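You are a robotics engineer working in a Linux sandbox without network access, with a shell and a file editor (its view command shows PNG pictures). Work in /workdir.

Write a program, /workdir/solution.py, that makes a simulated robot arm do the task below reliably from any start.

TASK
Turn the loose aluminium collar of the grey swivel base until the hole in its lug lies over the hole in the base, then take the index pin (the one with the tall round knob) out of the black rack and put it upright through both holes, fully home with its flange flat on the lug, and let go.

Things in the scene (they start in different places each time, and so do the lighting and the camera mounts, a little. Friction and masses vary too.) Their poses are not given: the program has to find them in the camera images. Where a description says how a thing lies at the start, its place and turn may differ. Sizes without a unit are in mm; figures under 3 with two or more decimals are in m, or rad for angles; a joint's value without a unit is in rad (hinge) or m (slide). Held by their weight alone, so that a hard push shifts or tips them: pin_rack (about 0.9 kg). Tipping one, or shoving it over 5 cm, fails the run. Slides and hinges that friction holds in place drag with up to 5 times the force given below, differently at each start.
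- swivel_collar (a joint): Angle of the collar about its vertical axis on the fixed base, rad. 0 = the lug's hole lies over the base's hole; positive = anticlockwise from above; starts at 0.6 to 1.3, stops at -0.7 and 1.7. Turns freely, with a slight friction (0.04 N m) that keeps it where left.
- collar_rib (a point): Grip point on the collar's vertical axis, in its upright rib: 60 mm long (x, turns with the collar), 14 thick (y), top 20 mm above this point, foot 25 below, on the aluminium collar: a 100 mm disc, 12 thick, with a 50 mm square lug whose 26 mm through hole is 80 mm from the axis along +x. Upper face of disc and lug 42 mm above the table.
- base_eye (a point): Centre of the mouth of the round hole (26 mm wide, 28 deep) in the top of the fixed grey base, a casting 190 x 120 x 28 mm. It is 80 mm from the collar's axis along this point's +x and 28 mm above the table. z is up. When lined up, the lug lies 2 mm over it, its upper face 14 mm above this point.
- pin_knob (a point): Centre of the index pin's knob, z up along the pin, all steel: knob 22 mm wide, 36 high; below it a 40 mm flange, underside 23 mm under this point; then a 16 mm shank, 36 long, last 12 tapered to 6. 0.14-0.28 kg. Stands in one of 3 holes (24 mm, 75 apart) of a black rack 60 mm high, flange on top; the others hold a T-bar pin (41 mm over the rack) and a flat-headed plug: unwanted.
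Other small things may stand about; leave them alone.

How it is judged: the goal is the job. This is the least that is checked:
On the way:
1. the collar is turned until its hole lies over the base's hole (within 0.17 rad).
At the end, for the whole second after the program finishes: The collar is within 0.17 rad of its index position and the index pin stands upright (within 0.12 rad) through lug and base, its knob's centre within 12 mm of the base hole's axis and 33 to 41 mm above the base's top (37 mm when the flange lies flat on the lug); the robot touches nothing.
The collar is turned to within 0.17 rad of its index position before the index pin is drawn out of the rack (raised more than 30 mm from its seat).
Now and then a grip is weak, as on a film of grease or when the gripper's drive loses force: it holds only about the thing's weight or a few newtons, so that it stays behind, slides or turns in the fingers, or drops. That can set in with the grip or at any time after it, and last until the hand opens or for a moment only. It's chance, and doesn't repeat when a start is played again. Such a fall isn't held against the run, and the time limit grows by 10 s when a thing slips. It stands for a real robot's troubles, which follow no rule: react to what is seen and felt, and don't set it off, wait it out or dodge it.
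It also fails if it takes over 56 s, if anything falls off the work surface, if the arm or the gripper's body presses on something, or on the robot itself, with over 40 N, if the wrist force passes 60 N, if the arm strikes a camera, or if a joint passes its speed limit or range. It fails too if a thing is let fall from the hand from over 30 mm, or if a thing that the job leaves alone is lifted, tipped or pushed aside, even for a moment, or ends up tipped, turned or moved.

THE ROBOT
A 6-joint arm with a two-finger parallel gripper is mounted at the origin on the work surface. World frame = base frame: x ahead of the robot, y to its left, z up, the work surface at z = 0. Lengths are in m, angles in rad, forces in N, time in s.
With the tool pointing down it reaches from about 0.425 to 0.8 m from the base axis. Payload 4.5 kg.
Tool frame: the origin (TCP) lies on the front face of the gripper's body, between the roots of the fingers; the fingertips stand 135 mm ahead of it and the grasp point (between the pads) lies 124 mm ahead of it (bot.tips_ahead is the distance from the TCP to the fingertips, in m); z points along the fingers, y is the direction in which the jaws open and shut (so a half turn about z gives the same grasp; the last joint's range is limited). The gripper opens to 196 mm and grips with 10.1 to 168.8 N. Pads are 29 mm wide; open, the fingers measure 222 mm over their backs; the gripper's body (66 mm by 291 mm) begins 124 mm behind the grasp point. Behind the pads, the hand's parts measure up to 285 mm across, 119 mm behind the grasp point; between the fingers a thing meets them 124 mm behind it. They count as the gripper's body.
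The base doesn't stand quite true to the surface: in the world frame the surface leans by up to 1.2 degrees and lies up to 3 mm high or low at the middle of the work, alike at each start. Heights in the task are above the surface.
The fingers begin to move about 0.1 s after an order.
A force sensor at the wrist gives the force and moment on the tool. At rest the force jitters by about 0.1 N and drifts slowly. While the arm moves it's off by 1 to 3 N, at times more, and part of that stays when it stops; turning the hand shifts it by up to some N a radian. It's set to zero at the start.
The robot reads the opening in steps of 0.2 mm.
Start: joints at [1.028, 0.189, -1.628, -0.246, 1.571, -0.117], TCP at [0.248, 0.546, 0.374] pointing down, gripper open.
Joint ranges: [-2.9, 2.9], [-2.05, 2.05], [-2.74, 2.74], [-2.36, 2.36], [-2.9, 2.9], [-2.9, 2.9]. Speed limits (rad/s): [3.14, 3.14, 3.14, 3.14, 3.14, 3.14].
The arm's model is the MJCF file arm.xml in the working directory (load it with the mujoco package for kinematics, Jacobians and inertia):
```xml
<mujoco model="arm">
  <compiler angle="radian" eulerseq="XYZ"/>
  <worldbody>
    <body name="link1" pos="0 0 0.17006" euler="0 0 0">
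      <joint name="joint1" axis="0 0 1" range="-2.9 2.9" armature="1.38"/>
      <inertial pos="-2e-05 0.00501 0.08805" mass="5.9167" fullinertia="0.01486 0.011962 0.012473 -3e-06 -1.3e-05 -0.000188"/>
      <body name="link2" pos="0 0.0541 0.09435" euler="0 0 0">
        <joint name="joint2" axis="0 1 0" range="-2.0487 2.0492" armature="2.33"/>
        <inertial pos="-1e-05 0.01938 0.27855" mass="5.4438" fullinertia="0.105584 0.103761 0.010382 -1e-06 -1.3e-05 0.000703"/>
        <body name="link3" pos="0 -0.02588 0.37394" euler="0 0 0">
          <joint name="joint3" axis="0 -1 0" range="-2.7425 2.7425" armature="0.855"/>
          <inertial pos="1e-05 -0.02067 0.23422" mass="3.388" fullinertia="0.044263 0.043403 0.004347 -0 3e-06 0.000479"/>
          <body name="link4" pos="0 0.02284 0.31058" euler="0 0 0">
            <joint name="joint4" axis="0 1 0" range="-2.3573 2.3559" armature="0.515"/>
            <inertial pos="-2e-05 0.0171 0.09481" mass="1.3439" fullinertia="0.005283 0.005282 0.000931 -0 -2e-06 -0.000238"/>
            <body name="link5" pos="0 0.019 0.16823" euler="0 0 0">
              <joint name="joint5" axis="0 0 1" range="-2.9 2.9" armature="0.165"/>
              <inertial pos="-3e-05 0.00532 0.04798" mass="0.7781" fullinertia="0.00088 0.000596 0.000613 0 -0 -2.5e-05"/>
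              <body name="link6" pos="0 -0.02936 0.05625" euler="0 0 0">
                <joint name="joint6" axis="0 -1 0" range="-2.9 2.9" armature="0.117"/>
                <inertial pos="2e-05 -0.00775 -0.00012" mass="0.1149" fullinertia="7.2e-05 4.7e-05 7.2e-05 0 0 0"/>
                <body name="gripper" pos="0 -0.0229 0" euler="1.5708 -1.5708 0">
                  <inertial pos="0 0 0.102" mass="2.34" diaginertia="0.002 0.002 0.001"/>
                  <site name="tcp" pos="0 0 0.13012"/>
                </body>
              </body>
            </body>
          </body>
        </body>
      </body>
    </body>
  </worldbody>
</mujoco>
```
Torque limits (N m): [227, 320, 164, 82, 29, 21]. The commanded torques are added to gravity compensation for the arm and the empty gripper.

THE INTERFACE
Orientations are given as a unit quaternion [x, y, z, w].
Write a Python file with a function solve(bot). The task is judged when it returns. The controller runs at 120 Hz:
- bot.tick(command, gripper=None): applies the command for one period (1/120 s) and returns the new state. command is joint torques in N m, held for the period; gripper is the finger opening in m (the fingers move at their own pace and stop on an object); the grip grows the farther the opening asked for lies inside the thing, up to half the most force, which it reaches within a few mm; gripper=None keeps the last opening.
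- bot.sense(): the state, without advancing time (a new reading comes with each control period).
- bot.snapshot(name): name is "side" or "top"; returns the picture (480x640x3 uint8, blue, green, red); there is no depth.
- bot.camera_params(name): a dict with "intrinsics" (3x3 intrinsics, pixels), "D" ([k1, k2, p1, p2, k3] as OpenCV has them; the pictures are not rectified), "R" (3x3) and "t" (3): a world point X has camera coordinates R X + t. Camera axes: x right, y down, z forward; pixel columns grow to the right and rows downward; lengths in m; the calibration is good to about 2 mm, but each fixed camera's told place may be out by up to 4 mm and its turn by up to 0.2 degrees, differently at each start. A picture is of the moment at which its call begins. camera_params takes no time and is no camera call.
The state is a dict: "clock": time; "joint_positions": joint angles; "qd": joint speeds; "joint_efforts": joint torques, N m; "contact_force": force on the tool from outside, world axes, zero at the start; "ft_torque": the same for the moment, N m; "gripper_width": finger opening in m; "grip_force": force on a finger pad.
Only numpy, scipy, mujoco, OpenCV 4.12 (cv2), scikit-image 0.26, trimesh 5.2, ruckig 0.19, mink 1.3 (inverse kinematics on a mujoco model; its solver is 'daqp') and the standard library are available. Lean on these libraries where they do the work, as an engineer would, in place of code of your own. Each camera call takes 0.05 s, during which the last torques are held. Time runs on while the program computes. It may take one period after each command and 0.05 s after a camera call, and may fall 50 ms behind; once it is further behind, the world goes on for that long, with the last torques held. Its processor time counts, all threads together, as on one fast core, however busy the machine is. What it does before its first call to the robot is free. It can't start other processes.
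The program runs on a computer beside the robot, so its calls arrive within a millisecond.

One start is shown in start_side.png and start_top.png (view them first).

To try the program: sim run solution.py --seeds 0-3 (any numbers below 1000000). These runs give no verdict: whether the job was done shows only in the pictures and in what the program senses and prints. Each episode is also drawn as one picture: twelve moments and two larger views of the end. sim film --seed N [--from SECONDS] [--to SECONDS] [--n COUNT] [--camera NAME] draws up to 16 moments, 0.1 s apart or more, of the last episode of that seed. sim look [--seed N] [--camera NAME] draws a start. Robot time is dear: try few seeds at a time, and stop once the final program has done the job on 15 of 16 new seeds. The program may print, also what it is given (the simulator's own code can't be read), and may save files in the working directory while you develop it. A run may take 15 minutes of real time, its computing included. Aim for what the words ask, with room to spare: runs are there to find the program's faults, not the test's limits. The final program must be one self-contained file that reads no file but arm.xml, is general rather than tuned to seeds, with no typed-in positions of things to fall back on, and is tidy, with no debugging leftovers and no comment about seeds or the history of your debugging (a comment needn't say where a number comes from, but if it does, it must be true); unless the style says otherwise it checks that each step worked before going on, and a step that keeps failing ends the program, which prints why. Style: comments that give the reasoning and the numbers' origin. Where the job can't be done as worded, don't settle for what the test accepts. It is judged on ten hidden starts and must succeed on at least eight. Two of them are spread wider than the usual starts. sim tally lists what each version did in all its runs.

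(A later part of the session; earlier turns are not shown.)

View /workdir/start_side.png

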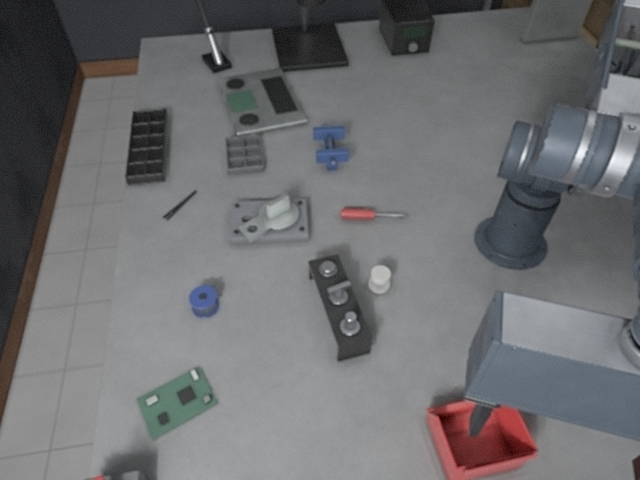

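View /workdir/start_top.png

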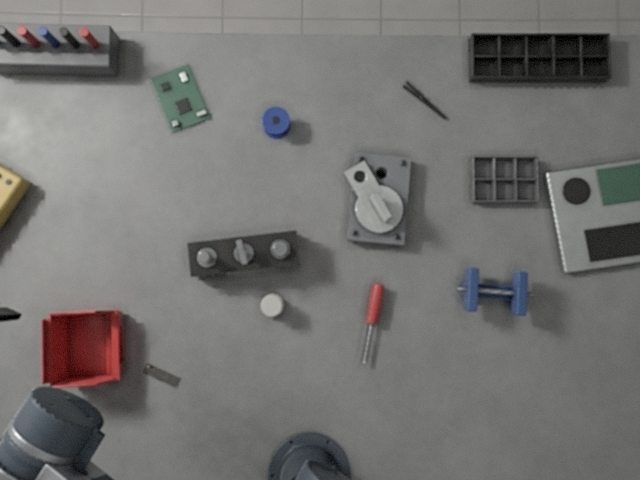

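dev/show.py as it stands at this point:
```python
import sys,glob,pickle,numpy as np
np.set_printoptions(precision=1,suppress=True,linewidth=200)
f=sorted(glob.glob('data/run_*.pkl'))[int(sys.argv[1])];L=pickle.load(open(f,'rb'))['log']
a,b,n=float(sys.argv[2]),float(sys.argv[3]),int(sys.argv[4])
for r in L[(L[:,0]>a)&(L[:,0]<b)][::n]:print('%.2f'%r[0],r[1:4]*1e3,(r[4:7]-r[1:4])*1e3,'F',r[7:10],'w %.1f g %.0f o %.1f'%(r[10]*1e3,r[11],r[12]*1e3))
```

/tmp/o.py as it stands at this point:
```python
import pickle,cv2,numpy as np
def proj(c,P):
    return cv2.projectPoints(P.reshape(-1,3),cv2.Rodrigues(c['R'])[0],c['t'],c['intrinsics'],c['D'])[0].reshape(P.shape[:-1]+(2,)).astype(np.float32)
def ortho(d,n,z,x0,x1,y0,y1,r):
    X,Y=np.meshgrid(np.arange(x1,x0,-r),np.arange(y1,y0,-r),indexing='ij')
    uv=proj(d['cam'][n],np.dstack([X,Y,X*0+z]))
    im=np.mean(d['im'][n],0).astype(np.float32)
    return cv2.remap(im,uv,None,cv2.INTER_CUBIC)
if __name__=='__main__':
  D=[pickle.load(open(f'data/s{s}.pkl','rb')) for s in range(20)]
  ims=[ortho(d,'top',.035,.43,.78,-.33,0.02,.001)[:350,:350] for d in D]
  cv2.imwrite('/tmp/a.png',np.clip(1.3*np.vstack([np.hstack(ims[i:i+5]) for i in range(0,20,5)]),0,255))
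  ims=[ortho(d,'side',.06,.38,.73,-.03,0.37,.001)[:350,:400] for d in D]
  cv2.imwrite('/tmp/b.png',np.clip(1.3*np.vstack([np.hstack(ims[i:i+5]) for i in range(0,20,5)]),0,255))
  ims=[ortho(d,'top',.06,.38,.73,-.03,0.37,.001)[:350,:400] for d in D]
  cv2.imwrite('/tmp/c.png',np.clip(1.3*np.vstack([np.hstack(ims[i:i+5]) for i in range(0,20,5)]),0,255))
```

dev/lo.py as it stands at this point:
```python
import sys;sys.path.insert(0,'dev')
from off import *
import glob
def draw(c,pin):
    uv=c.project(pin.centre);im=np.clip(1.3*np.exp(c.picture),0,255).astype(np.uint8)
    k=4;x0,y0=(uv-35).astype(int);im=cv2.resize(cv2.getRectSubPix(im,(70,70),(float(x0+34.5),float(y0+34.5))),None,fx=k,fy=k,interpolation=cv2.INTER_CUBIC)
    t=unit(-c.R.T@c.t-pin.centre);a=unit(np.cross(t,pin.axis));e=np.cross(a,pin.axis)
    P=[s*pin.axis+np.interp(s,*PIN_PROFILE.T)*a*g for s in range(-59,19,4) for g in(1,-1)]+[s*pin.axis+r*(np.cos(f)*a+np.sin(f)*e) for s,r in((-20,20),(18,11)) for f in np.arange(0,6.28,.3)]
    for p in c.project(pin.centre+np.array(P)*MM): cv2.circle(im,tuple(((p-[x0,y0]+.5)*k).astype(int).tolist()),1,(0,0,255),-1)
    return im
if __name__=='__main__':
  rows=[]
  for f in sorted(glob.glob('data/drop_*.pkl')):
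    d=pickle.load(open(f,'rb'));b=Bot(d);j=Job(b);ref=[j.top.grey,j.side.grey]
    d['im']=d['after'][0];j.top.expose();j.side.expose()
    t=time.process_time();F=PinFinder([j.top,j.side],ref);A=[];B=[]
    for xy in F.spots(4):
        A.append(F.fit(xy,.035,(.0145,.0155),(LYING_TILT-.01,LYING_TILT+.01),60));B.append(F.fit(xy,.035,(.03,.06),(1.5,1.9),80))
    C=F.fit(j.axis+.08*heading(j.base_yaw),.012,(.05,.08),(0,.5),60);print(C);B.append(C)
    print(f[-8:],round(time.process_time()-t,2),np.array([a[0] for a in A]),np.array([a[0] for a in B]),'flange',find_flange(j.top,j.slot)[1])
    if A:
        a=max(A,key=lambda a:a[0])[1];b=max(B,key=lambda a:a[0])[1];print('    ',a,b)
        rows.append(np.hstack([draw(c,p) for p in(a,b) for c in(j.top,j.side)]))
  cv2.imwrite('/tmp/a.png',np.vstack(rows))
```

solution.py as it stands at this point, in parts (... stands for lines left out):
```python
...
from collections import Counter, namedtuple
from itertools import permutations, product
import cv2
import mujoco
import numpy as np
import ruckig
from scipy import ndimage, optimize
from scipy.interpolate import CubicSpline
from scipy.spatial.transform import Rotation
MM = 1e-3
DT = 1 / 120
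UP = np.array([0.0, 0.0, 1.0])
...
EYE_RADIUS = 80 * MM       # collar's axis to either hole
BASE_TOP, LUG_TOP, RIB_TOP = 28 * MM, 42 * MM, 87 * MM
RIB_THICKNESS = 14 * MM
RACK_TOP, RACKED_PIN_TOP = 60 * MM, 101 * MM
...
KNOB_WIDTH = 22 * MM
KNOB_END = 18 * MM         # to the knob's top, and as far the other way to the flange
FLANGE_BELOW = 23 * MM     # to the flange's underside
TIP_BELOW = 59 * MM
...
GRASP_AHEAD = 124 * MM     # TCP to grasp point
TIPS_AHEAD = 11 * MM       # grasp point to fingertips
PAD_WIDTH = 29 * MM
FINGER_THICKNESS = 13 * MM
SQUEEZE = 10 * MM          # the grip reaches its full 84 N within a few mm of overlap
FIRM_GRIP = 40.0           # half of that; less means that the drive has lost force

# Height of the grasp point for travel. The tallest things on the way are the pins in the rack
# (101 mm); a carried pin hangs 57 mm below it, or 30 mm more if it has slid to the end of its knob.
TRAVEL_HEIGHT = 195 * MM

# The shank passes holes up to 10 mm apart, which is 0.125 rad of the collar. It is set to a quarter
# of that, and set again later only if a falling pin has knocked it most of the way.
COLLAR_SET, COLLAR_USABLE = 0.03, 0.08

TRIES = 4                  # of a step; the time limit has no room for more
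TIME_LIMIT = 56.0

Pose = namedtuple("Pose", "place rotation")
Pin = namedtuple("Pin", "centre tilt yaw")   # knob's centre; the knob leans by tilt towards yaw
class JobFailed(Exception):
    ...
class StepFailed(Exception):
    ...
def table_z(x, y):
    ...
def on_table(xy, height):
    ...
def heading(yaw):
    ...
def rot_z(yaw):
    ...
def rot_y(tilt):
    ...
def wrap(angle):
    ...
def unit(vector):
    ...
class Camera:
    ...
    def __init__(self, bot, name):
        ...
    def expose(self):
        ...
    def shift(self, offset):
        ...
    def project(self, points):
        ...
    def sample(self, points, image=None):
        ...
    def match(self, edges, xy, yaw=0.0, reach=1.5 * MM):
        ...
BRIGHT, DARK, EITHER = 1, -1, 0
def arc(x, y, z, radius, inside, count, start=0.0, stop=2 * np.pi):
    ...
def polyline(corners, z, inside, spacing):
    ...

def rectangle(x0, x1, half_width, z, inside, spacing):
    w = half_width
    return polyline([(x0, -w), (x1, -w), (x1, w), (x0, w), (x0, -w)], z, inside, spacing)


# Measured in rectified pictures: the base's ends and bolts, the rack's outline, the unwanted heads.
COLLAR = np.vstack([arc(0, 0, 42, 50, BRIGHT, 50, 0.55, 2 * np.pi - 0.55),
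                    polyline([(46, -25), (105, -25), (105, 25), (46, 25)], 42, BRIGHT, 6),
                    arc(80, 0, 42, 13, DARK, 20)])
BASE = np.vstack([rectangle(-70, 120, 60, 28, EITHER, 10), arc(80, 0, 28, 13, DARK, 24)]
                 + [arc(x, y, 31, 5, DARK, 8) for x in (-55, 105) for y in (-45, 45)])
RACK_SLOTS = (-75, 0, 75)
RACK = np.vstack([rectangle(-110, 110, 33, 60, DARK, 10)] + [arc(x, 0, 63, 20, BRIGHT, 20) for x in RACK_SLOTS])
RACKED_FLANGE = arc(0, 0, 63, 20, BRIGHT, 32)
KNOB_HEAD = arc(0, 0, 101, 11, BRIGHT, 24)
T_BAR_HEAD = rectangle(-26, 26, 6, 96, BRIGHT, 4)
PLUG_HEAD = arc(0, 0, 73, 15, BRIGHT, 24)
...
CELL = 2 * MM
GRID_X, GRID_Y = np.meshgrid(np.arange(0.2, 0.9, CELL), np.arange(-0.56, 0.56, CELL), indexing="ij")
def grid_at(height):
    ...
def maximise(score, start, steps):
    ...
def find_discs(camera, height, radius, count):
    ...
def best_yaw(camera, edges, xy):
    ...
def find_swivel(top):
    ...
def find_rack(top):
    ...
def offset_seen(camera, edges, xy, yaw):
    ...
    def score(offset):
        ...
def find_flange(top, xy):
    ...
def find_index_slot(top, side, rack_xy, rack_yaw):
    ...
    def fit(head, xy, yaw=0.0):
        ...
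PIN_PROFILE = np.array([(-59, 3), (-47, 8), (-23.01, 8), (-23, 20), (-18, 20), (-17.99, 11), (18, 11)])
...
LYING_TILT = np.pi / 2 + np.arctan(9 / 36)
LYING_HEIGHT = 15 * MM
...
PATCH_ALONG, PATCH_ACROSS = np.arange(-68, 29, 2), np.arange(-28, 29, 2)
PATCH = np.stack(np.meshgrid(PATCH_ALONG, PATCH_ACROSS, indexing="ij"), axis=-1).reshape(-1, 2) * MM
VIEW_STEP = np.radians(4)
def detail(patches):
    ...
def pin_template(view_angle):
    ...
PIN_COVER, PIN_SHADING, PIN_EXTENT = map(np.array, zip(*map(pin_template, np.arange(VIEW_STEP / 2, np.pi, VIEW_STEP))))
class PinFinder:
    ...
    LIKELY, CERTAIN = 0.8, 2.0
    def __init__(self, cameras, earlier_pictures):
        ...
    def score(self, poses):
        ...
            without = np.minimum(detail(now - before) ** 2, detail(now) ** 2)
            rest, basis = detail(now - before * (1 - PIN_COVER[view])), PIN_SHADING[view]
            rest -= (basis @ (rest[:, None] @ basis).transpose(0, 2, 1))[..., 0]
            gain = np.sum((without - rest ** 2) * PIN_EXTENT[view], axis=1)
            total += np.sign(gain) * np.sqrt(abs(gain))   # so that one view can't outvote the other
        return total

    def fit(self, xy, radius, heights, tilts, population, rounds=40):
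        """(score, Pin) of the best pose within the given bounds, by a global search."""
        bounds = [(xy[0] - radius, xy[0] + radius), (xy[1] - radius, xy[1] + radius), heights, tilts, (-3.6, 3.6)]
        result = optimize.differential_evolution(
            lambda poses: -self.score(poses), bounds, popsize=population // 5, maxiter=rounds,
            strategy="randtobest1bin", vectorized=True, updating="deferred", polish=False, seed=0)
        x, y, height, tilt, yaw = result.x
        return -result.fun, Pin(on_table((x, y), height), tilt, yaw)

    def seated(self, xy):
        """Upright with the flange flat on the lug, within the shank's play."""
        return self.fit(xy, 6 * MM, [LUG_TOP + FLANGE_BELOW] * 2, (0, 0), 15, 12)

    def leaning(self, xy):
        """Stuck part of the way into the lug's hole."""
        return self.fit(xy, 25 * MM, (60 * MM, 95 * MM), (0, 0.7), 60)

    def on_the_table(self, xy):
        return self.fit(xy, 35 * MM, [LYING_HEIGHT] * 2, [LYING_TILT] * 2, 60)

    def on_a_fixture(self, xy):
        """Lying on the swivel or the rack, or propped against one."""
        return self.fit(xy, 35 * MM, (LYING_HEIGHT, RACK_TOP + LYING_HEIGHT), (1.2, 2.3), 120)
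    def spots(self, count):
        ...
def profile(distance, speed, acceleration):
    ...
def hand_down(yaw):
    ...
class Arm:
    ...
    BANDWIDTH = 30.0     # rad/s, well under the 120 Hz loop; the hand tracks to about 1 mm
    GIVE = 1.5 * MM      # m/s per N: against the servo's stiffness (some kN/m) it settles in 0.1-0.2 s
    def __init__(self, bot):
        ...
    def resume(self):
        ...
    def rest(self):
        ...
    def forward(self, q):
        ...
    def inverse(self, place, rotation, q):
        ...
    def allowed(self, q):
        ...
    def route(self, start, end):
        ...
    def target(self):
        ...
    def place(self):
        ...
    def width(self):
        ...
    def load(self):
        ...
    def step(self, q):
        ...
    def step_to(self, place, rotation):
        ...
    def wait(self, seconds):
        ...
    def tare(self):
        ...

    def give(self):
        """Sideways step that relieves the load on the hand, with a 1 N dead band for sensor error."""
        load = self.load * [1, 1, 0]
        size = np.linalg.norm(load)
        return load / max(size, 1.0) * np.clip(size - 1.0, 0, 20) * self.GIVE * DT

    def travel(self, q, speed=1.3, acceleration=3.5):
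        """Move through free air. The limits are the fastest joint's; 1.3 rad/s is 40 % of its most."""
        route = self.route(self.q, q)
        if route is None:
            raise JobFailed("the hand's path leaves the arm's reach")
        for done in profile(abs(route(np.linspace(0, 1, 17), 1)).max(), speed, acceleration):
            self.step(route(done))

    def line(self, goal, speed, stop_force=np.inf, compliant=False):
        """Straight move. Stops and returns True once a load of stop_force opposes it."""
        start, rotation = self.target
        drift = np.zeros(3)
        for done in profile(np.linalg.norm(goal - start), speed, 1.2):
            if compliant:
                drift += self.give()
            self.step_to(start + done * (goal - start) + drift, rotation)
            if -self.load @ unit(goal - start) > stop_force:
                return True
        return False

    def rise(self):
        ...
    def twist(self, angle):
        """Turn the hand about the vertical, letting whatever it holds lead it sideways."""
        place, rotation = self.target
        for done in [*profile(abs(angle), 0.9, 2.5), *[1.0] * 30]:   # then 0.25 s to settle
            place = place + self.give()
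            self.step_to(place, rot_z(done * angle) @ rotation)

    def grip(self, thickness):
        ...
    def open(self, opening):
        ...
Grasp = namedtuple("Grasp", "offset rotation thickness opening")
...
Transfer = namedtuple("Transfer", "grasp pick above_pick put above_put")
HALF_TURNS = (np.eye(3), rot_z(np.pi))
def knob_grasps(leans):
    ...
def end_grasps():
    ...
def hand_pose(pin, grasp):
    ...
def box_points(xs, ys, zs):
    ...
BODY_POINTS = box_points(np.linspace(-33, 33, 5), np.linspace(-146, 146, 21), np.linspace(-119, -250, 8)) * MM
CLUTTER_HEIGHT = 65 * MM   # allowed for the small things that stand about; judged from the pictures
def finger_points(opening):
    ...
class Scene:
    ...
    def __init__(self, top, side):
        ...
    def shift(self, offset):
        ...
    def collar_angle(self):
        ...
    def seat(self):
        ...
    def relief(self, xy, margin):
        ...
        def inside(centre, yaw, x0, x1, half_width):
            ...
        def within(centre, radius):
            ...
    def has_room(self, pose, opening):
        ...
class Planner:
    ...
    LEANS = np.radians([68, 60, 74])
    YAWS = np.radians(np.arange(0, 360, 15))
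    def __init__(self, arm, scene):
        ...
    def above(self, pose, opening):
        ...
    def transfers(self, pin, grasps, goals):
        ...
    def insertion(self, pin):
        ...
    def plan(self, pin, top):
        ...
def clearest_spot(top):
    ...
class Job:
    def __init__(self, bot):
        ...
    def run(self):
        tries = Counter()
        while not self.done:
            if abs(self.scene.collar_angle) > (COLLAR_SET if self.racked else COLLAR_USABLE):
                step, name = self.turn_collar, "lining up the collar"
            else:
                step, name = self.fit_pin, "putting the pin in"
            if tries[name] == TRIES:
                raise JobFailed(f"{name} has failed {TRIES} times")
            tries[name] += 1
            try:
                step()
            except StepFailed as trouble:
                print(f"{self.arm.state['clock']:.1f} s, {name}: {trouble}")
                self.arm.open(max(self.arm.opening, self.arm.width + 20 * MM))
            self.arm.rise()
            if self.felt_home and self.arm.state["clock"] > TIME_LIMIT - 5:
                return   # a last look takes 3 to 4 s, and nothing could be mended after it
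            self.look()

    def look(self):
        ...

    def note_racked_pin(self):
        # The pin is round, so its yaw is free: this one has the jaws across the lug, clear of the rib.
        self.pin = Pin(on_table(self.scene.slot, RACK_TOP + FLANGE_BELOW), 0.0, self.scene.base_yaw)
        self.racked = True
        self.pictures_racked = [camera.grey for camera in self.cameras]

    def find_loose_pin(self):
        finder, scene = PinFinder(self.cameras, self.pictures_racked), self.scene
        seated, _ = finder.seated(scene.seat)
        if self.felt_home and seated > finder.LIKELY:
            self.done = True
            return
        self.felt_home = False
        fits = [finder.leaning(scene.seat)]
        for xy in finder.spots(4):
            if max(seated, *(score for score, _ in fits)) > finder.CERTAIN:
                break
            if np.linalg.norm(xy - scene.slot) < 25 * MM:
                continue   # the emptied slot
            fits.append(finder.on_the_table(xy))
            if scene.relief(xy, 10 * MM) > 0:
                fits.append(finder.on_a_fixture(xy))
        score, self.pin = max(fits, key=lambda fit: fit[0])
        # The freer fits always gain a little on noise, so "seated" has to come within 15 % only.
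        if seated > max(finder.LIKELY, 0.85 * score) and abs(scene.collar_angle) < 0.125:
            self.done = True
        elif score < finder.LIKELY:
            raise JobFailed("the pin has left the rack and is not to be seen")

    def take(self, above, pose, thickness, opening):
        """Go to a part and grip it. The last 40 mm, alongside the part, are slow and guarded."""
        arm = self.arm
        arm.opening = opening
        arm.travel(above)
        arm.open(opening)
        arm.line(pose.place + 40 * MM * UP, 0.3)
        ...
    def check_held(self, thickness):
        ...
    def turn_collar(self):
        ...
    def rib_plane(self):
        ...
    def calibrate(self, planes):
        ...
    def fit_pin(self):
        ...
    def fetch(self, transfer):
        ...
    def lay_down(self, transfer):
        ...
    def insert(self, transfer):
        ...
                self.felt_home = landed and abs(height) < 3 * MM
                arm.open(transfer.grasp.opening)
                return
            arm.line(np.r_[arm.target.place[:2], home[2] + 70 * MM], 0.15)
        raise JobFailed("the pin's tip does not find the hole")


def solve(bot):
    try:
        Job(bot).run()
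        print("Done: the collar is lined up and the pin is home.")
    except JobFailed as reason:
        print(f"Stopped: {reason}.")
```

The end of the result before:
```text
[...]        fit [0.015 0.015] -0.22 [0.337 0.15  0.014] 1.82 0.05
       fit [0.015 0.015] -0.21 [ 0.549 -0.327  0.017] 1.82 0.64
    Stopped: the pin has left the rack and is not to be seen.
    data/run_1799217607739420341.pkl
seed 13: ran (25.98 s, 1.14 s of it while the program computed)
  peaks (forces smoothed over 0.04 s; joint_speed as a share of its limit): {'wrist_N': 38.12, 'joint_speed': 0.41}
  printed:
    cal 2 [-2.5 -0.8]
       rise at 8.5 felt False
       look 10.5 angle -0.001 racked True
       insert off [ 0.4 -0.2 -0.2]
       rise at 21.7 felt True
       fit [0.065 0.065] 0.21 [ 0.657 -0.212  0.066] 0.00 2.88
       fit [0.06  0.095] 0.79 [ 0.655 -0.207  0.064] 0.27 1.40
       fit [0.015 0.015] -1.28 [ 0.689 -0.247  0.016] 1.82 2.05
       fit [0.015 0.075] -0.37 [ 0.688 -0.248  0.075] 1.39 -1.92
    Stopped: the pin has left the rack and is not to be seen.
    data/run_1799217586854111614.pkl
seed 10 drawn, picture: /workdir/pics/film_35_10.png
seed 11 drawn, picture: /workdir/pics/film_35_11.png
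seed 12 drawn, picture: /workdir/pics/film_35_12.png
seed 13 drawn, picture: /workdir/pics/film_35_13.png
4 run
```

```bash
cd /workdir; cat > dev/seat.py <<'E'
import sys;sys.path.insert(0,'dev')
from lo import *
def replay(f):
    d=pickle.load(open(f,'rb'));L=d['looks'];looks=[{'top':[x[1] for x in L[i:i+3]],'side':[x[1] for x in L[i+3:i+6]]} for i in range(0,len(L),6)]
    d['im']=looks[0];j=Job(Bot(d));return d,j,looks
def at(d,j,l):
    d['im']=l;j.top.expose();j.side.expose();return [j.top.grey,j.side.grey]
def crop(c,g,P):
    uv=c.project(P);return cv2.resize(cv2.getRectSubPix(np.clip(g,0,255).astype(np.uint8),(60,60),tuple(uv.tolist())),None,fx=4,fy=4,interpolation=cv2.INTER_CUBIC)
if __name__=='__main__':
  rows=[]
  for f in sorted(glob.glob('data/run_*.pkl')):
    d,j,looks=replay(f);L=d['log'];F=np.linalg.norm(L[:,7:10],axis=1);print(f,F.max(),L[F.argmax(),0])
    ref=at(d,j,looks[1]);now=at(d,j,looks[2]);j.scene.collar_yaw=j.scene.base_yaw
    rows.append(np.hstack([crop(c,g,j.scene.seat) for c,a,b in zip(j.cameras,ref,now) for g in(1.3*np.exp(a),1.3*np.exp(b),128+300*(b-a))]))
  cv2.imwrite('/tmp/a.png',np.vstack(rows))
E
sed -i 's/np.exp(c.picture),0,255).astype(np.uint8)/np.exp(np.dstack([c.grey]*3)),0,255).astype(np.uint8)/' dev/lo.py; python dev/seat.py
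```

View /tmp/a.png

```text
data/run_1799216925961142006.pkl 10.609908351585904 19.8167
data/run_1799216926130583714.pkl 19.592036074008856 4.8417
data/run_1799217584709463297.pkl 10.600881613101116 4.9583
data/run_1799217586593369469.pkl 15.945819554693552 5.1083
data/run_1799217586854111614.pkl 38.87258790049378 7.4583
data/run_1799217607739420341.pkl 15.70462623482395 4.9
```

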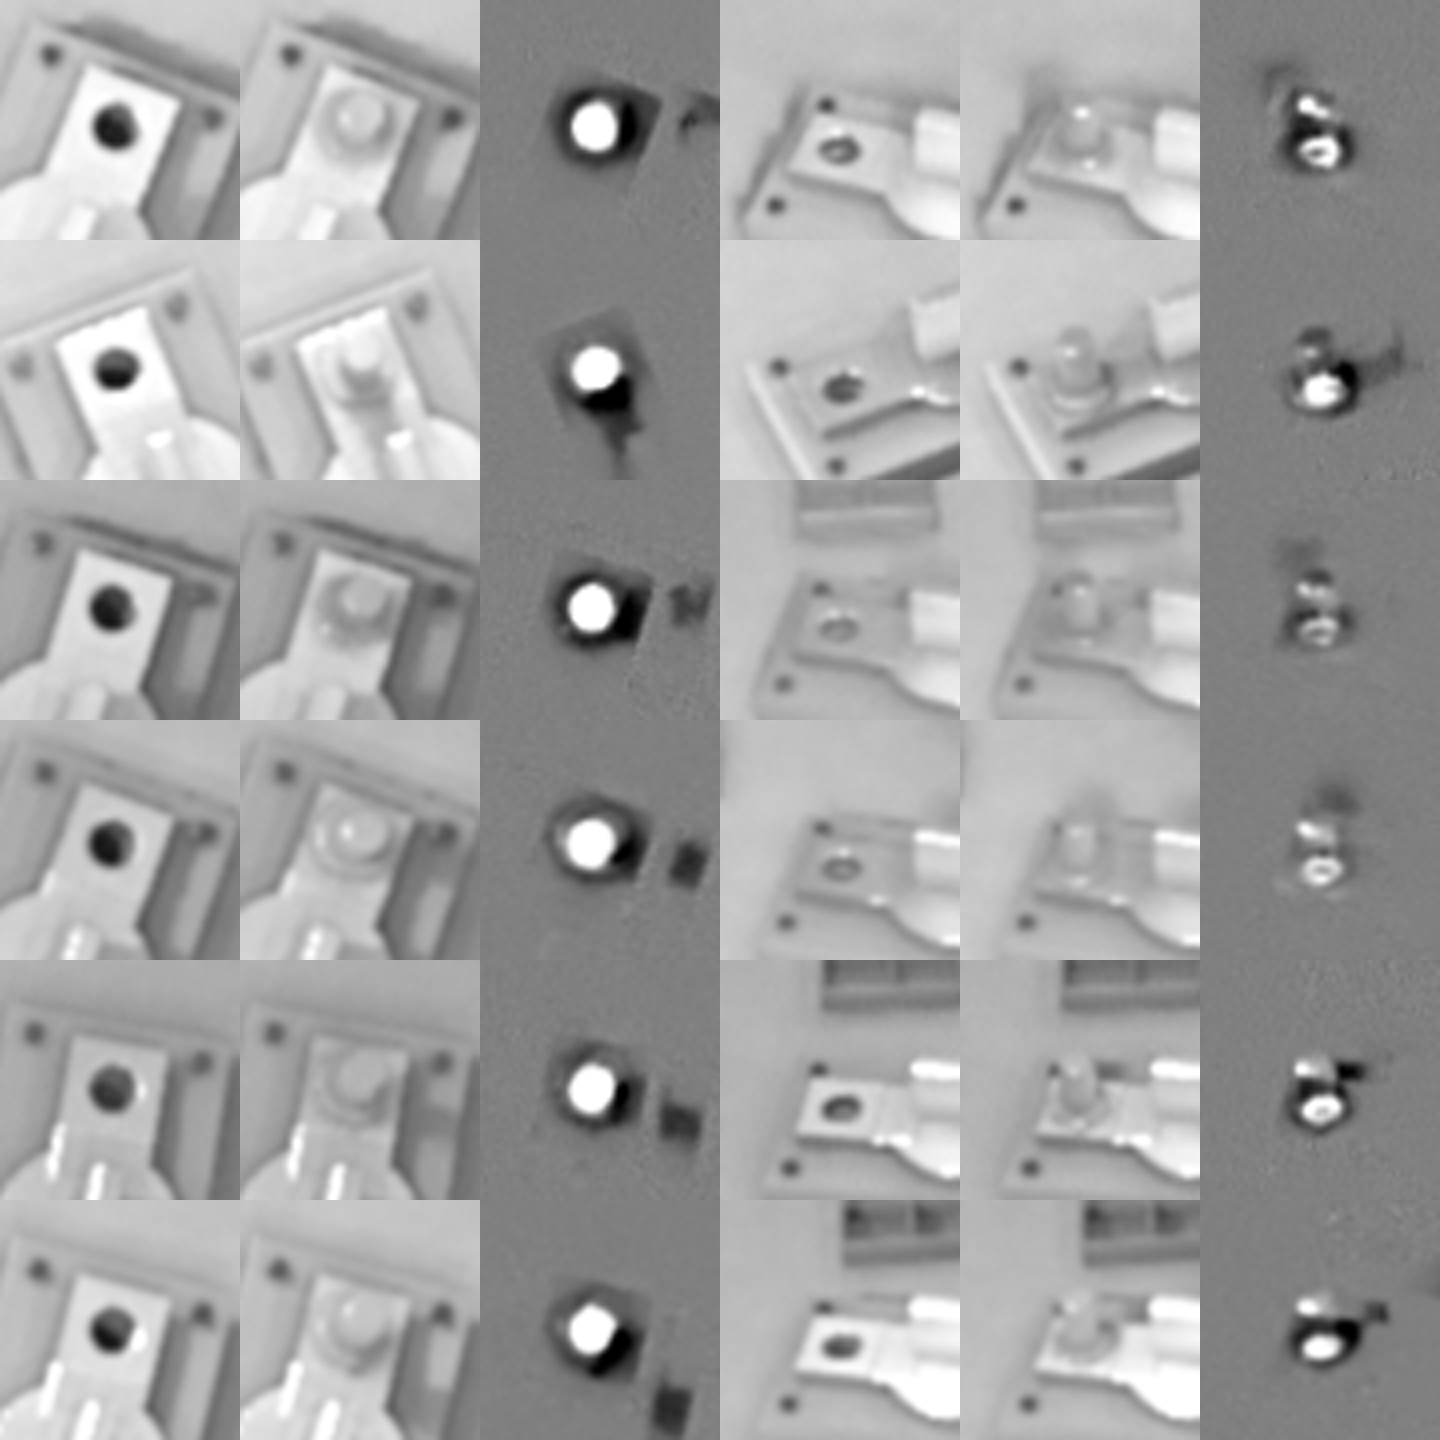

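```bash
cd /workdir; python dev/show.py -2 4.6 8 5
```

```text
4.61 [ 577.6 -194.7   68.9] [ 0.   0.1 -0.1] F [0.1 0.  0.1] w 26.3 g 0 o 20.7
4.65 [ 577.6 -194.7   68.9] [ 0.   0.1 -0.1] F [ 0.1 -0.   0.1] w 24.7 g 0 o 19.0
4.69 [ 577.6 -194.7   68.9] [ 0.   0.1 -0.1] F [ 0.1 -0.   0.2] w 23.2 g 0 o 17.3
4.73 [ 577.6 -194.7   68.9] [ 0.   0.1 -0.1] F [ 0.1 -0.1  0.2] w 21.4 g 0 o 15.7
4.78 [ 577.6 -194.7   68.9] [ 0.   0.1 -0. ] F [ 0.1 -0.   0.1] w 19.8 g 0 o 14.0
4.82 [ 577.6 -194.7   68.9] [ 0.   0.1 -0. ] F [ 0.2 -0.   0.2] w 18.0 g 0 o 12.3
4.86 [ 577.5 -194.7   68.9] [-0.1  0.2 -0.1] F [-10.2   5.5  11.1] w 16.4 g 11 o 10.7
4.90 [ 577.  -194.4   68.9] [-0.2  0.4 -0.4] F [-10.5   6.3  11.4] w 14.8 g 8 o 9.0
4.94 [ 576.4 -194.    68.9] [ 0.   0.3 -0.5] F [-2.3  1.8  0.3] w 13.7 g 84 o 7.3
4.98 [ 576.3 -194.    68.9] [ 0.1  0.3 -0.5] F [-1.   0.9 -1.8] w 13.7 g 84 o 5.7
5.03 [ 576.3 -194.    68.9] [ 0.1  0.2 -0.5] F [-1.3  1.  -1.4] w 13.7 g 84 o 4.3
5.07 [ 576.3 -193.9   68.9] [ 0.2  0.2 -0.5] F [-1.8  1.2 -0.4] w 13.7 g 84 o 4.3
5.11 [ 576.2 -193.9   68.9] [ 0.2  0.2 -0.5] F [-2.   1.3  0.3] w 13.7 g 84 o 4.3
5.15 [ 576.2 -193.9   68.9] [ 0.3  0.2 -0.5] F [-0.8  0.8 -1.3] w 13.7 g 84 o 4.3
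5.19 [ 576.2 -193.9   68.9] [ 0.2  0.2 -0.5] F [ 0.8  0.1 -3.8] w 13.7 g 84 o 4.3
5.23 [ 576.2 -193.9   68.9] [ 0.2  0.1 -0.5] F [ 1.7 -0.3 -5.5] w 13.7 g 84 o 4.3
5.28 [ 576.2 -193.9   68.9] [ 0.2  0.1 -0.5] F [ 2.  -0.3 -6.3] w 13.7 g 84 o 4.3
5.32 [ 576.3 -193.9   68.9] [ 0.1  0.2 -0.5] F [ 2.4 -0.6 -7.4] w 13.7 g 84 o 4.3
5.36 [ 576.4 -193.9   68.9] [-0.   0.2 -0.5] F [ 2.4 -0.6 -7.5] w 13.7 g 84 o 4.3
5.40 [ 576.5 -193.9   68.9] [-0.1  0.2 -0.5] F [ 2.6 -0.8 -8. ] w 13.7 g 84 o 4.3
5.44 [ 576.6 -194.    68.9] [-0.2  0.2 -0.5] F [ 2.8 -0.8 -8.6] w 13.7 g 84 o 4.3
5.48 [ 576.7 -194.    68.9] [-0.3  0.3 -0.5] F [ 3.4 -1.  -9.2] w 13.7 g 84 o 4.3
5.53 [ 576.9 -194.    68.9] [-0.5  0.3 -0.4] F [  3.5  -1.2 -11.2] w 13.7 g 84 o 4.3
5.57 [ 577.  -194.1   68.9] [-0.6  0.3 -0.4] F [  3.8  -1.4 -14.3] w 13.7 g 84 o 4.3
5.61 [ 577.3 -194.2   68.9] [-0.8  0.4 -0.4] F [  5.2  -1.9 -19. ] w 13.7 g 84 o 4.3
5.65 [ 577.5 -194.3   68.9] [-1.   0.4 -0.4] F [  4.1  -1.5 -20.3] w 13.7 g 84 o 4.3
5.69 [ 577.7 -194.3   68.9] [-1.1  0.5 -0.5] F [  2.7  -1.  -19.8] w 13.7 g 84 o 4.3
5.73 [ 577.8 -194.4   68.9] [-1.1  0.5 -0.4] F [  1.4  -0.4 -18.8] w 13.7 g 84 o 4.3
5.78 [ 577.8 -194.4   68.9] [-1.1  0.4 -0.4] F [  0.7  -0.  -19.1] w 13.7 g 84 o 4.3
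5.82 [ 577.8 -194.4   68.9] [-1.   0.3 -0.5] F [ -0.9   0.7 -18.4] w 13.7 g 84 o 4.3
5.86 [ 577.8 -194.4   68.9] [-0.9  0.3 -0.4] F [ -1.2   0.8 -18.6] w 13.7 g 84 o 4.3
5.90 [ 577.7 -194.4   68.9] [-0.9  0.2 -0.5] F [ -1.5   0.4 -18.8] w 13.7 g 84 o 4.3
5.94 [ 577.7 -194.3   68.9] [-0.8  0.1 -0.5] F [ -1.2   0.3 -19.6] w 13.7 g 84 o 4.3
5.98 [ 577.7 -194.3   68.9] [-0.7  0.1 -0.4] F [ -1.    0.2 -19.9] w 13.7 g 84 o 4.3
6.03 [ 577.7 -194.3   68.9] [-0.7 -0.  -0.4] F [ -1.   -0.2 -20.8] w 13.7 g 84 o 4.3
6.07 [ 577.7 -194.3   68.9] [-0.6 -0.1 -0.4] F [ -0.1  -0.9 -22. ] w 13.7 g 84 o 4.3
6.11 [ 577.7 -194.3   68.9] [-0.6 -0.1 -0.4] F [  0.4  -1.2 -23.5] w 13.7 g 84 o 4.3
6.15 [ 577.7 -194.4   68.9] [-0.6 -0.2 -0.4] F [  0.6  -1.6 -24.5] w 13.7 g 84 o 4.3
6.19 [ 577.7 -194.4   68.9] [-0.6 -0.2 -0.4] F [  0.9  -1.9 -25.2] w 13.7 g 84 o 4.3
6.23 [ 577.7 -194.5   68.9] [-0.6 -0.2 -0.4] F [  0.7  -2.4 -25.2] w 13.7 g 84 o 4.3
6.28 [ 577.8 -194.6   68.9] [-0.5 -0.2 -0.4] F [  0.7  -2.4 -26.1] w 13.7 g 84 o 4.3
6.32 [ 577.8 -194.7   68.9] [-0.5 -0.2 -0.4] F [  0.3  -2.7 -27.4] w 13.7 g 84 o 4.3
6.36 [ 577.8 -194.8   68.9] [-0.5 -0.1 -0.4] F [  0.   -2.9 -27.5] w 13.7 g 84 o 4.3
6.40 [ 577.8 -194.9   68.9] [-0.5 -0.1 -0.4] F [  0.5  -2.7 -27.9] w 13.7 g 84 o 4.3
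6.44 [ 577.8 -195.    68.9] [-0.5 -0.1 -0.4] F [  0.4  -2.6 -28.6] w 13.7 g 84 o 4.3
6.48 [ 577.8 -195.1   68.9] [-0.5 -0.1 -0.4] F [  0.5  -2.2 -29.6] w 13.7 g 84 o 4.3
6.53 [ 577.8 -195.1   68.9] [-0.5 -0.1 -0.4] F [  0.5  -1.7 -29.8] w 13.7 g 84 o 4.3
6.57 [ 577.9 -195.2   68.9] [-0.5 -0.2 -0.4] F [  0.7  -1.7 -30.6] w 13.7 g 84 o 4.3
6.61 [ 577.9 -195.3   68.9] [-0.6 -0.2 -0.4] F [  0.5  -1.7 -31.7] w 13.7 g 84 o 4.3
6.65 [ 577.9 -195.3   68.9] [-0.6 -0.2 -0.4] F [ -0.1  -1.8 -31.7] w 13.7 g 84 o 4.3
6.69 [ 577.9 -195.4   68.9] [-0.5 -0.3 -0.4] F [ -0.1  -1.9 -33. ] w 13.7 g 84 o 4.3
6.73 [ 577.9 -195.4   68.9] [-0.6 -0.3 -0.4] F [ -0.2  -2.1 -33.4] w 13.7 g 84 o 4.3
6.78 [ 577.9 -195.5   68.9] [-0.6 -0.3 -0.4] F [ -0.2  -2.  -33.5] w 13.7 g 84 o 4.3
6.82 [ 577.9 -195.5   68.9] [-0.6 -0.3 -0.4] F [ -0.3  -1.8 -33.4] w 13.7 g 84 o 4.3
6.86 [ 577.9 -195.6   68.9] [-0.6 -0.3 -0.4] F [ -0.5  -1.9 -34.2] w 13.7 g 84 o 4.3
6.90 [ 577.9 -195.6   68.9] [-0.5 -0.3 -0.4] F [ -0.9  -1.7 -34.5] w 13.7 g 84 o 4.3
6.94 [ 577.8 -195.7   68.9] [-0.5 -0.2 -0.4] F [ -1.1  -1.4 -34.6] w 13.7 g 84 o 4.3
6.98 [ 577.8 -195.7   68.9] [-0.5 -0.2 -0.4] F [ -1.2  -1.5 -34.7] w 13.7 g 84 o 4.3
7.03 [ 577.8 -195.8   68.9] [-0.4 -0.2 -0.4] F [ -1.2  -1.6 -34.4] w 13.7 g 84 o 4.3
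7.07 [ 577.7 -195.8   68.9] [-0.4 -0.2 -0.4] F [ -1.6  -1.3 -34.1] w 13.7 g 84 o 4.3
7.11 [ 577.7 -195.9   68.9] [-0.3 -0.1 -0.4] F [ -2.1  -0.9 -33.7] w 13.7 g 84 o 4.3
7.15 [ 577.6 -195.9   68.9] [-0.3 -0.1 -0.4] F [ -2.4  -0.6 -33.3] w 13.7 g 84 o 4.3
7.19 [ 577.5 -195.9   68.9] [-0.2 -0.1 -0.4] F [ -2.9  -0.3 -33. ] w 13.7 g 84 o 4.3
7.23 [ 577.3 -195.9   68.9] [ 0.  -0.1 -0.4] F [ -3.4   0.  -32.6] w 13.7 g 84 o 4.3
7.28 [ 577.2 -195.9   68.9] [ 0.1 -0.1 -0.4] F [ -3.7   0.3 -32.2] w 13.7 g 84 o 4.3
7.32 [ 577.  -195.9   68.9] [ 0.3 -0.1 -0.4] F [ -4.1   0.6 -31.8] w 13.7 g 84 o 4.3
7.36 [ 576.9 -195.9   68.9] [ 0.5 -0.1 -0.4] F [ -2.   -0.2 -34. ] w 13.7 g 84 o 4.3
7.40 [ 576.9 -195.9   68.9] [ 0.4 -0.1 -0.4] F [ -0.9  -0.7 -35.3] w 13.7 g 84 o 44.0
7.44 [ 576.9 -195.9   68.9] [ 0.4 -0.1 -0.4] F [  1.   -1.5 -38. ] w 13.7 g 84 o 44.0
7.48 [ 576.9 -195.9   68.9] [ 1.2 -0.1  0.5] F [ -0.7   0.5 -15.2] w 15.3 g 0 o 44.0
7.53 [ 576.9 -195.9   68.9] [ 3.3 -0.2  3.1] F [2.  0.6 2. ] w 21.4 g 0 o 44.0
7.57 [ 576.9 -195.9   68.9] [ 3.9 -0.2  3.9] F [1.5 0.7 2. ] w 29.2 g 0 o 44.0
7.61 [ 576.9 -195.9   68.9] [ 3.8 -0.2  3.8] F [1.1 0.7 0.2] w 37.1 g 0 o 44.0
7.65 [ 576.9 -195.9   68.9] [ 3.6 -0.2  3.6] F [1.3 0.6 0.7] w 41.2 g 0 o 44.0
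7.69 [ 576.9 -195.9   68.9] [3.  0.  3.1] F [1.  0.7 0.3] w 42.7 g 0 o 44.0
7.73 [ 576.9 -195.9   69.4] [2.4 0.3 2.3] F [ 1.6  0.8 -0.3] w 43.4 g 0 o 44.0
7.78 [ 576.9 -195.9   70.9] [1.6 0.5 1.1] F [ 1.4  0.8 -2.4] w 43.9 g 0 o 44.0
7.82 [ 576.9 -195.9   74.2] [1.  0.5 0.4] F [ 1.   1.3 -3.3] w 43.9 g 0 o 44.0
7.86 [ 576.9 -195.9   79.5] [0.7 0.4 0.2] F [ 0.9  1.3 -3. ] w 43.9 g 0 o 44.0
7.90 [ 576.9 -195.9   86.9] [0.6 0.3 0.2] F [ 1.2  1.1 -2.9] w 43.9 g 0 o 44.0
7.94 [ 576.9 -195.9   96.4] [0.5 0.2 0.1] F [ 1.5  0.5 -2.6] w 44.1 g 0 o 44.0
7.98 [ 576.9 -195.9  107.5] [0.4 0.1 0.2] F [ 1.2  0.2 -1.6] w 44.1 g 0 o 44.0
```

```bash
cd /workdir; cat > /tmp/ed.py <<'EOF'
s=open('solution.py').read()
def rep(a,b):
    global s
    assert s.count(a)==1,(a,s.count(a)); s=s.replace(a,b)
def between(a,b,new):
    global s
    i=s.index(a);j=s.index(b,i) if b else len(s); s=s[:i]+new+s[j:]
def save(): open('solution.py','w').write(s)
EOF
cat /tmp/ed.py - > /tmp/e.py <<'EOF'
rep('''COLLAR = np.vstack([arc(0, 0, 42, 50, BRIGHT, 50, 0.55, 2 * np.pi - 0.55),
                    polyline([(46, -25), (105, -25), (105, 25), (46, 25)], 42, BRIGHT, 6),
                    arc(80, 0, 42, 13, DARK, 20)])''','''LUG_HOLE = arc(80, 0, 42, 13, DARK, 20)
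COLLAR = np.vstack([arc(0, 0, 42, 50, BRIGHT, 50, 0.55, 2 * np.pi - 0.55),
                    polyline([(46, -25), (105, -25), (105, 25), (46, 25)], 42, BRIGHT, 6), LUG_HOLE])''')
between("    def seated(","    def on_the_table","")
rep("population, rounds=40)","population)");rep("maxiter=rounds","maxiter=40")
between("    def give(","    def travel(",'''    def give(self, axes=(1, 1, 1)):
        """Step that relieves the load on the hand, with a 1 N dead band for sensor error."""
        load = self.load * axes
        return unit(load) * np.clip(np.linalg.norm(load) - 1.0, 0, 20) * self.GIVE * DT

''')
rep("drift += self.give()","drift += self.give((1, 1, 0))")
rep('''"""Straight move. Stops and returns True once a load of stop_force opposes it."""''','''"""Straight move, giving way sideways if compliant. Returns True if stop_force stopped it."""''')
rep("letting whatever it holds lead it sideways.","letting whatever it holds lead it.")
rep('''            else:
                step, name = self.fit_pin, "putting the pin in"''','''            elif self.pin is None:
                step, name = self.press_home, "pressing the pin home"
            else:
                step, name = self.fit_pin, "putting the pin in"''')
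between("    def find_loose_pin","    def take(",'''    def find_loose_pin(self):
        """Set self.pin to where the pin lies, or to None if it seems to stand in the lug.

        Steel on aluminium hardly shows, so a standing pin is known by the hole that it hides (in
        sample pictures an open hole scores over 0.6, a hidden one under 0.2), and by touch.
        """
        scene = self.scene
        hole_hidden = self.top.match(LUG_HOLE, scene.axis, scene.collar_yaw) < 0.4
        if hole_hidden and self.felt_home:
            self.done = True
            return
        self.felt_home = False
        finder = PinFinder(self.cameras, self.pictures_racked)
        best = (finder.LIKELY, None)
        for xy in finder.spots(4):
            if best[0] < finder.CERTAIN and np.linalg.norm(xy - scene.slot) > 25 * MM:   # not the emptied slot
                fits = [best, finder.on_the_table(xy)]
                if scene.relief(xy, 10 * MM) > 0:
                    fits.append(finder.on_a_fixture(xy))
                best = max(fits, key=lambda fit: fit[0])
        self.pin = best[1]
        if self.pin is None and not hole_hidden:
            raise JobFailed("the pin has left the rack and is not to be seen")

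''')
rep('''

def solve(bot):''','''
    def press_home(self):
        """Make sure of a pin that dropped into the lug: grip its knob 10 mm high, and press."""
        arm = self.arm
        transfer = self.planner.insertion(Pin(self.scene.seat + 10 * MM * UP, 0.0, self.scene.base_yaw))
        if transfer is None:
            raise JobFailed("the hand can't get at the pin in the lug")
        arm.resume()
        self.take(transfer.above_pick, transfer.pick, KNOB_WIDTH, transfer.grasp.opening)
        self.felt_home = arm.line(transfer.put.place, 0.012, stop_force=12.0, compliant=True)
        arm.open(transfer.grasp.opening)


def solve(bot):''')
rep('''            if abs(self.scene.collar_angle) > (COLLAR_SET if self.racked else COLLAR_USABLE):
                step, name = self.turn_collar, "lining up the collar"
            elif self.pin is None:
                step, name = self.press_home, "pressing the pin home"
''','''            if self.pin is None:
                step, name = self.press_home, "pressing the pin home"
            elif abs(self.scene.collar_angle) > (COLLAR_SET if self.racked else COLLAR_USABLE):
                step, name = self.turn_collar, "lining up the collar"
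''')
rep('''        if hole_hidden and self.felt_home:''','''        if hole_hidden and self.felt_home and abs(scene.collar_angle) < COLLAR_PLAY:''')
rep('''COLLAR_SET, COLLAR_USABLE = 0.03, 0.08''','''COLLAR_SET, COLLAR_USABLE, COLLAR_PLAY = 0.03, 0.08, 0.15''')
rep('''# of that, and set again later only if a falling pin has knocked it most of the way.''','''# of that, and set again later only if a falling pin has knocked it most of the way. A collar seen
# beyond that play (with 0.025 rad for the camera) can't have the pin through both holes.''')
save()
EOF
python /tmp/e.py; cat > /tmp/t.py <<'E'
import sys;sys.path.insert(0,'dev')
from seat import *
for f in sorted(glob.glob('data/run_*.pkl')):
    d,j,looks=replay(f);o=[]
    for l in looks[1:]:
        at(d,j,l);sc=j.scene
        (y,),_=maximise(lambda p:j.top.match(COLLAR,sc.axis,p[0]),[best_yaw(j.top,COLLAR,sc.axis)[1]],[.02])
        o+=[wrap(y-sc.base_yaw),j.top.match(LUG_HOLE,sc.axis,y)]
    print(np.array(o))
for s in range(20):
    j=Job(Bot(pickle.load(open(f'data/s{s}.pkl','rb'))));print('%.2f'%j.top.match(BASE[BASE[:,6]==-1][:24],j.scene.axis,j.scene.base_yaw),end=' ')
E
python /tmp/t.py; cat solution.py dev/log_tail.py dev/inject.py > droptest.py; sim run droptest.py --seeds 12-15
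```

```text
[-0.004  0.809 -0.006  0.001]
[ 0.001  0.801 -0.004  0.27 ]
[-0.002  0.824  0.012  0.06 ]
[0.002 0.812 0.005 0.01 ]
[-0.001  0.796 -0.002  0.021]
[-0.007  0.803 -0.007  0.004 -0.013  0.17 ]
0.78 0.79 0.78 0.77 0.76 0.80 0.72 0.77 0.73 0.79 0.77 0.78 0.79 0.76 0.80 0.78 0.79 0.73 0.78 0.76 seed 12: ran (39.58 s, 0.24 s of it while the program computed)
  peaks (forces smoothed over 0.04 s; joint_speed as a share of its limit): {'wrist_N': 11.45, 'joint_speed': 0.41}
  printed:
    cal 2 [ 0.  -2.5]
       rise at 8.6 felt False
       look 10.6 angle -0.007 racked True
       TEST DROP at 0.06
    18.1 s, putting the pin in: the jaws are at 12 mm, not on a part of 22 mm
       rise at 18.4 felt False
       fit [0.015 0.015] 5.25 [0.59  0.114 0.014] 1.82 2.00
       look 20.5 angle -0.007 racked False
       insert off [ 0.1 -0.  -1.3]
       rise at 35.5 felt True
       look 38.3 angle -0.012 racked False
    Done: the collar is lined up and the pin is home.
    data/run_1799217753280337918.pkl
seed 13: ran (38.33 s, 0.33 s of it while the program computed)
  peaks (forces smoothed over 0.04 s; joint_speed as a share of its limit): {'wrist_N': 32.82, 'joint_speed': 0.41}
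  printed:
    cal 2 [-2.5 -0.8]
       rise at 8.5 felt False
       look 10.6 angle -0.002 racked True
       TEST DROP at 0.41
    18.0 s, putting the pin in: the jaws are at 12 mm, not on a part of 22 mm
       rise at 18.3 felt False
       fit [0.015 0.015] 2.25 [ 0.668 -0.092  0.015] 1.82 -1.08
       look 20.4 angle -0.002 racked False
       insert off [ 0.3  0.1 -1.5]
       rise at 34.6 felt True
       look 37.0 angle -0.000 racked False
    Done: the collar is lined up and the pin is home.
    data/run_1799217750963249003.pkl
seed 14: ran (30.1 s, 1.4 s of it while the program computed)
  peaks (forces smoothed over 0.04 s; joint_speed as a share of its limit): {'wrist_N': 12.58, 'joint_speed': 0.41}
  printed:
    cal 2 [ 2.4 -3.7]
       rise at 8.7 felt False
       look 10.6 angle -0.001 racked True
       TEST DROP at 0.70
    17.9 s, putting the pin in: the jaws are at 12 mm, not on a part of 22 mm
       rise at 18.2 felt False
       fit [0.015 0.015] -0.97 [ 0.664 -0.041  0.015] 1.82 -0.25
       fit [0.015 0.075] -0.89 [ 0.713 -0.042  0.05 ] 1.57 -1.63
       fit [0.015 0.015] -0.25 [ 0.326 -0.025  0.016] 1.82 -0.01
       look 21.3 angle -0.022 racked False
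       rise at 26.9 felt True
       look 28.8 angle -0.016 racked False
    Done: the collar is lined up and the pin is home.
    data/run_1799217747555003505.pkl
seed 15: stopped at 56.00 s: out of time (56.0 s, 4.83 s of it while the program computed)
  peaks (forces smoothed over 0.04 s; joint_speed as a share of its limit): {'wrist_N': 14.49, 'joint_speed': 0.41}
  printed:
    cal 2 [ 0.9 -2.3]
       rise at 8.4 felt False
       look 10.3 angle 0.001 racked True
       TEST DROP at 0.63
    17.1 s, putting the pin in: the jaws are at 12 mm, not on a part of 22 mm
       rise at 17.4 felt False
       fit [0.015 0.015] -0.80 [ 0.561 -0.113  0.015] 1.82 -2.15
       fit [0.015 0.075] -0.33 [ 0.595 -0.133  0.075] 1.58 1.18
       look 20.2 angle -0.068 racked False
    24.1 s, pressing the pin home: the fingers met something on the way down
       rise at 24.4 felt False
       fit [0.015 0.015] -0.42 [ 0.578 -0.059  0.015] 1.82 -0.72
       fit [0.015 0.075] 0.72 [ 0.578 -0.076  0.048] 1.63 0.90
       look 27.1 angle -0.016 racked False
    31.0 s, pressing the pin home: the fingers met something on the way down
       rise at 31.3 felt False
       fit [0.015 0.015] -0.95 [ 0.599 -0.127  0.015] 1.82 1.99
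       fit [0.015 0.075] 1.63 [ 0.573 -0.072  0.05 ] 1.89 0.99
       look 34.4 angle -0.002 racked False
    39.8 s, putting the pin in: the jaws are at 68 mm, not on a part of 77 mm
       rise at 40.8 felt False
       fit [0.015 0.015] -0.20 [ 0.58  -0.083  0.015] 1.82 0.88
       fit [0.015 0.075] 1.35 [ 0.571 -0.076  0.056] 1.56 1.04
       look 44.8 angle -0.011 racked False
    49.2 s, putting the pin in: the grip is weak
       rise at 50.3 felt False
       fit [0.015 0.015] -0.84 [ 0.599 -0.128  0.015] 1.82 -2.19
       fit [0.015 0.075] 0.47 [ 0.551 -0.106  0.064] 1.41 -2.08
       look 52.8 angle -0.006 racked False
seed 12 drawn, picture: /workdir/pics/film_39_12.png
seed 13 drawn, picture: /workdir/pics/film_39_13.png
seed 14 drawn, picture: /workdir/pics/film_39_14.png
seed 15 drawn, picture: /workdir/pics/film_39_15.png
4 run
```

View /workdir/pics/film_39_12.png

```bash
cd /workdir; cat > dev/looks.py <<'E'
import sys;sys.path.insert(0,'dev')
from seat import *
d,j,looks=replay(sys.argv[1]);j.scene.collar_yaw=j.scene.base_yaw
P=j.scene.seat if len(sys.argv)<3 else np.array([float(sys.argv[2]),float(sys.argv[3]),.02])
cols=[]
for l in looks[1:]:
    cols.append(np.vstack([cv2.resize(cv2.getRectSubPix(np.clip(1.25*cv2.undistort(np.mean(l[c.name],0),c.K,c.D),0,255).astype(np.uint8),(80,80),tuple(c.project(P).tolist())),None,fx=4,fy=4,interpolation=cv2.INTER_CUBIC) for c in j.cameras]))
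cv2.imwrite('/tmp/a.png',np.hstack(cols))
E
ls -t data/run_* | head -4; for i in 1 2 3 4; do python - <<E
import glob,pickle,numpy as np
f=sorted(glob.glob('data/run_*.pkl'))[-$i];L=pickle.load(open(f,'rb'))['log'];F=np.linalg.norm(L[:,7:10],axis=1);print($i,f,L[-1,0],F.max(),L[F.argmax(),0])
E
done
```

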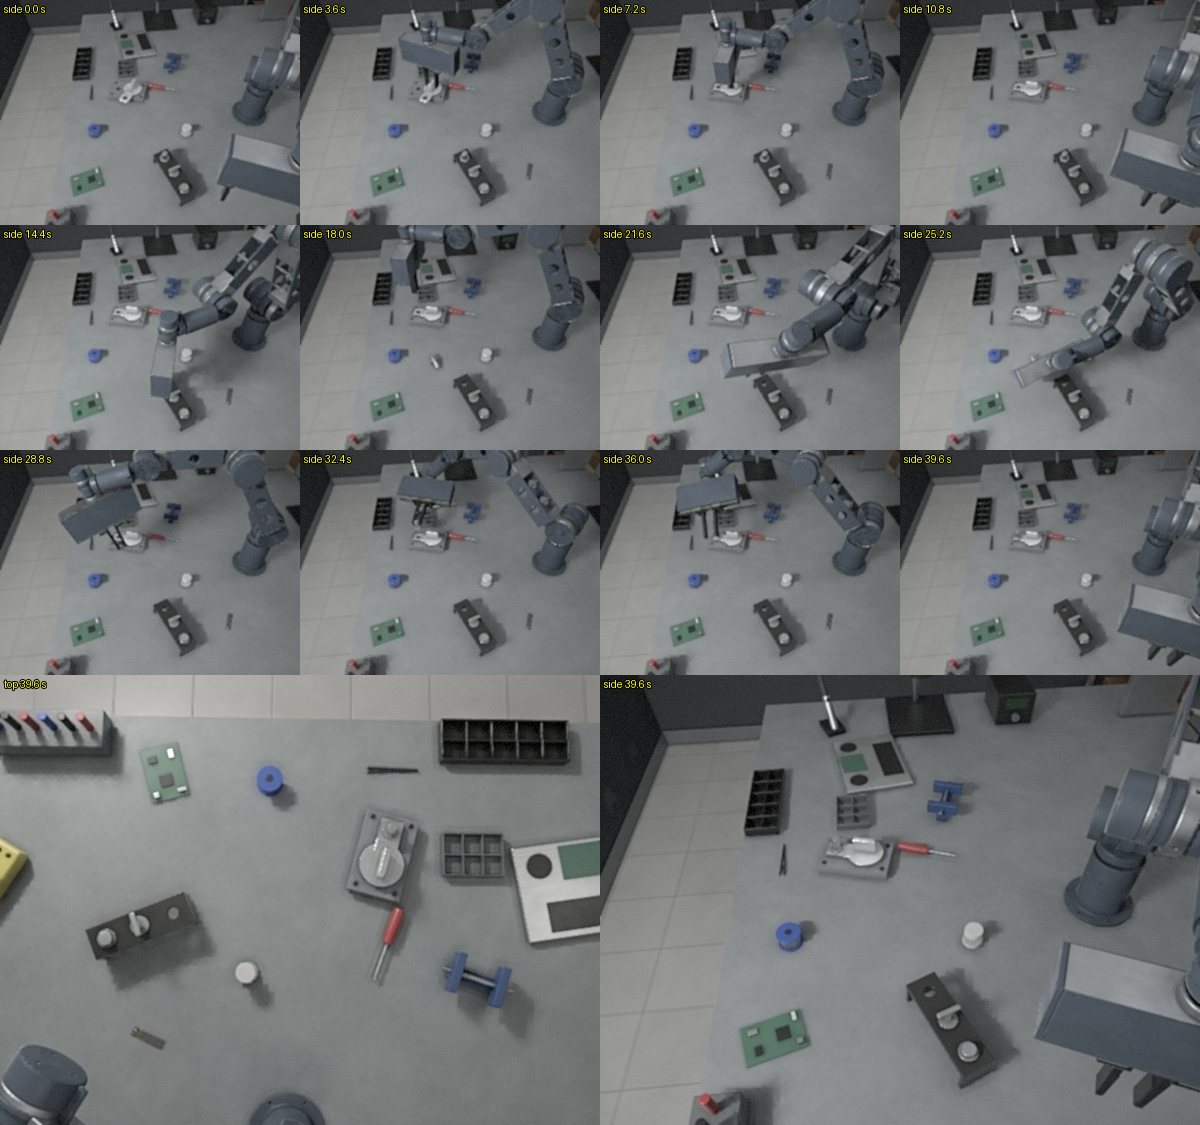

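```text
data/run_1799217753280337918.pkl
data/run_1799217750963249003.pkl
data/run_1799217747555003505.pkl
data/run_1799217607739420341.pkl
1 data/run_1799217753280337918.pkl 37.975 13.582656050378672 4.8833
2 data/run_1799217750963249003.pkl 36.725 17.015121875925335 4.9083
3 data/run_1799217747555003505.pkl 28.4917 13.618963445774035 4.975
4 data/run_1799217607739420341.pkl 41.0333 15.70462623482395 4.9
```

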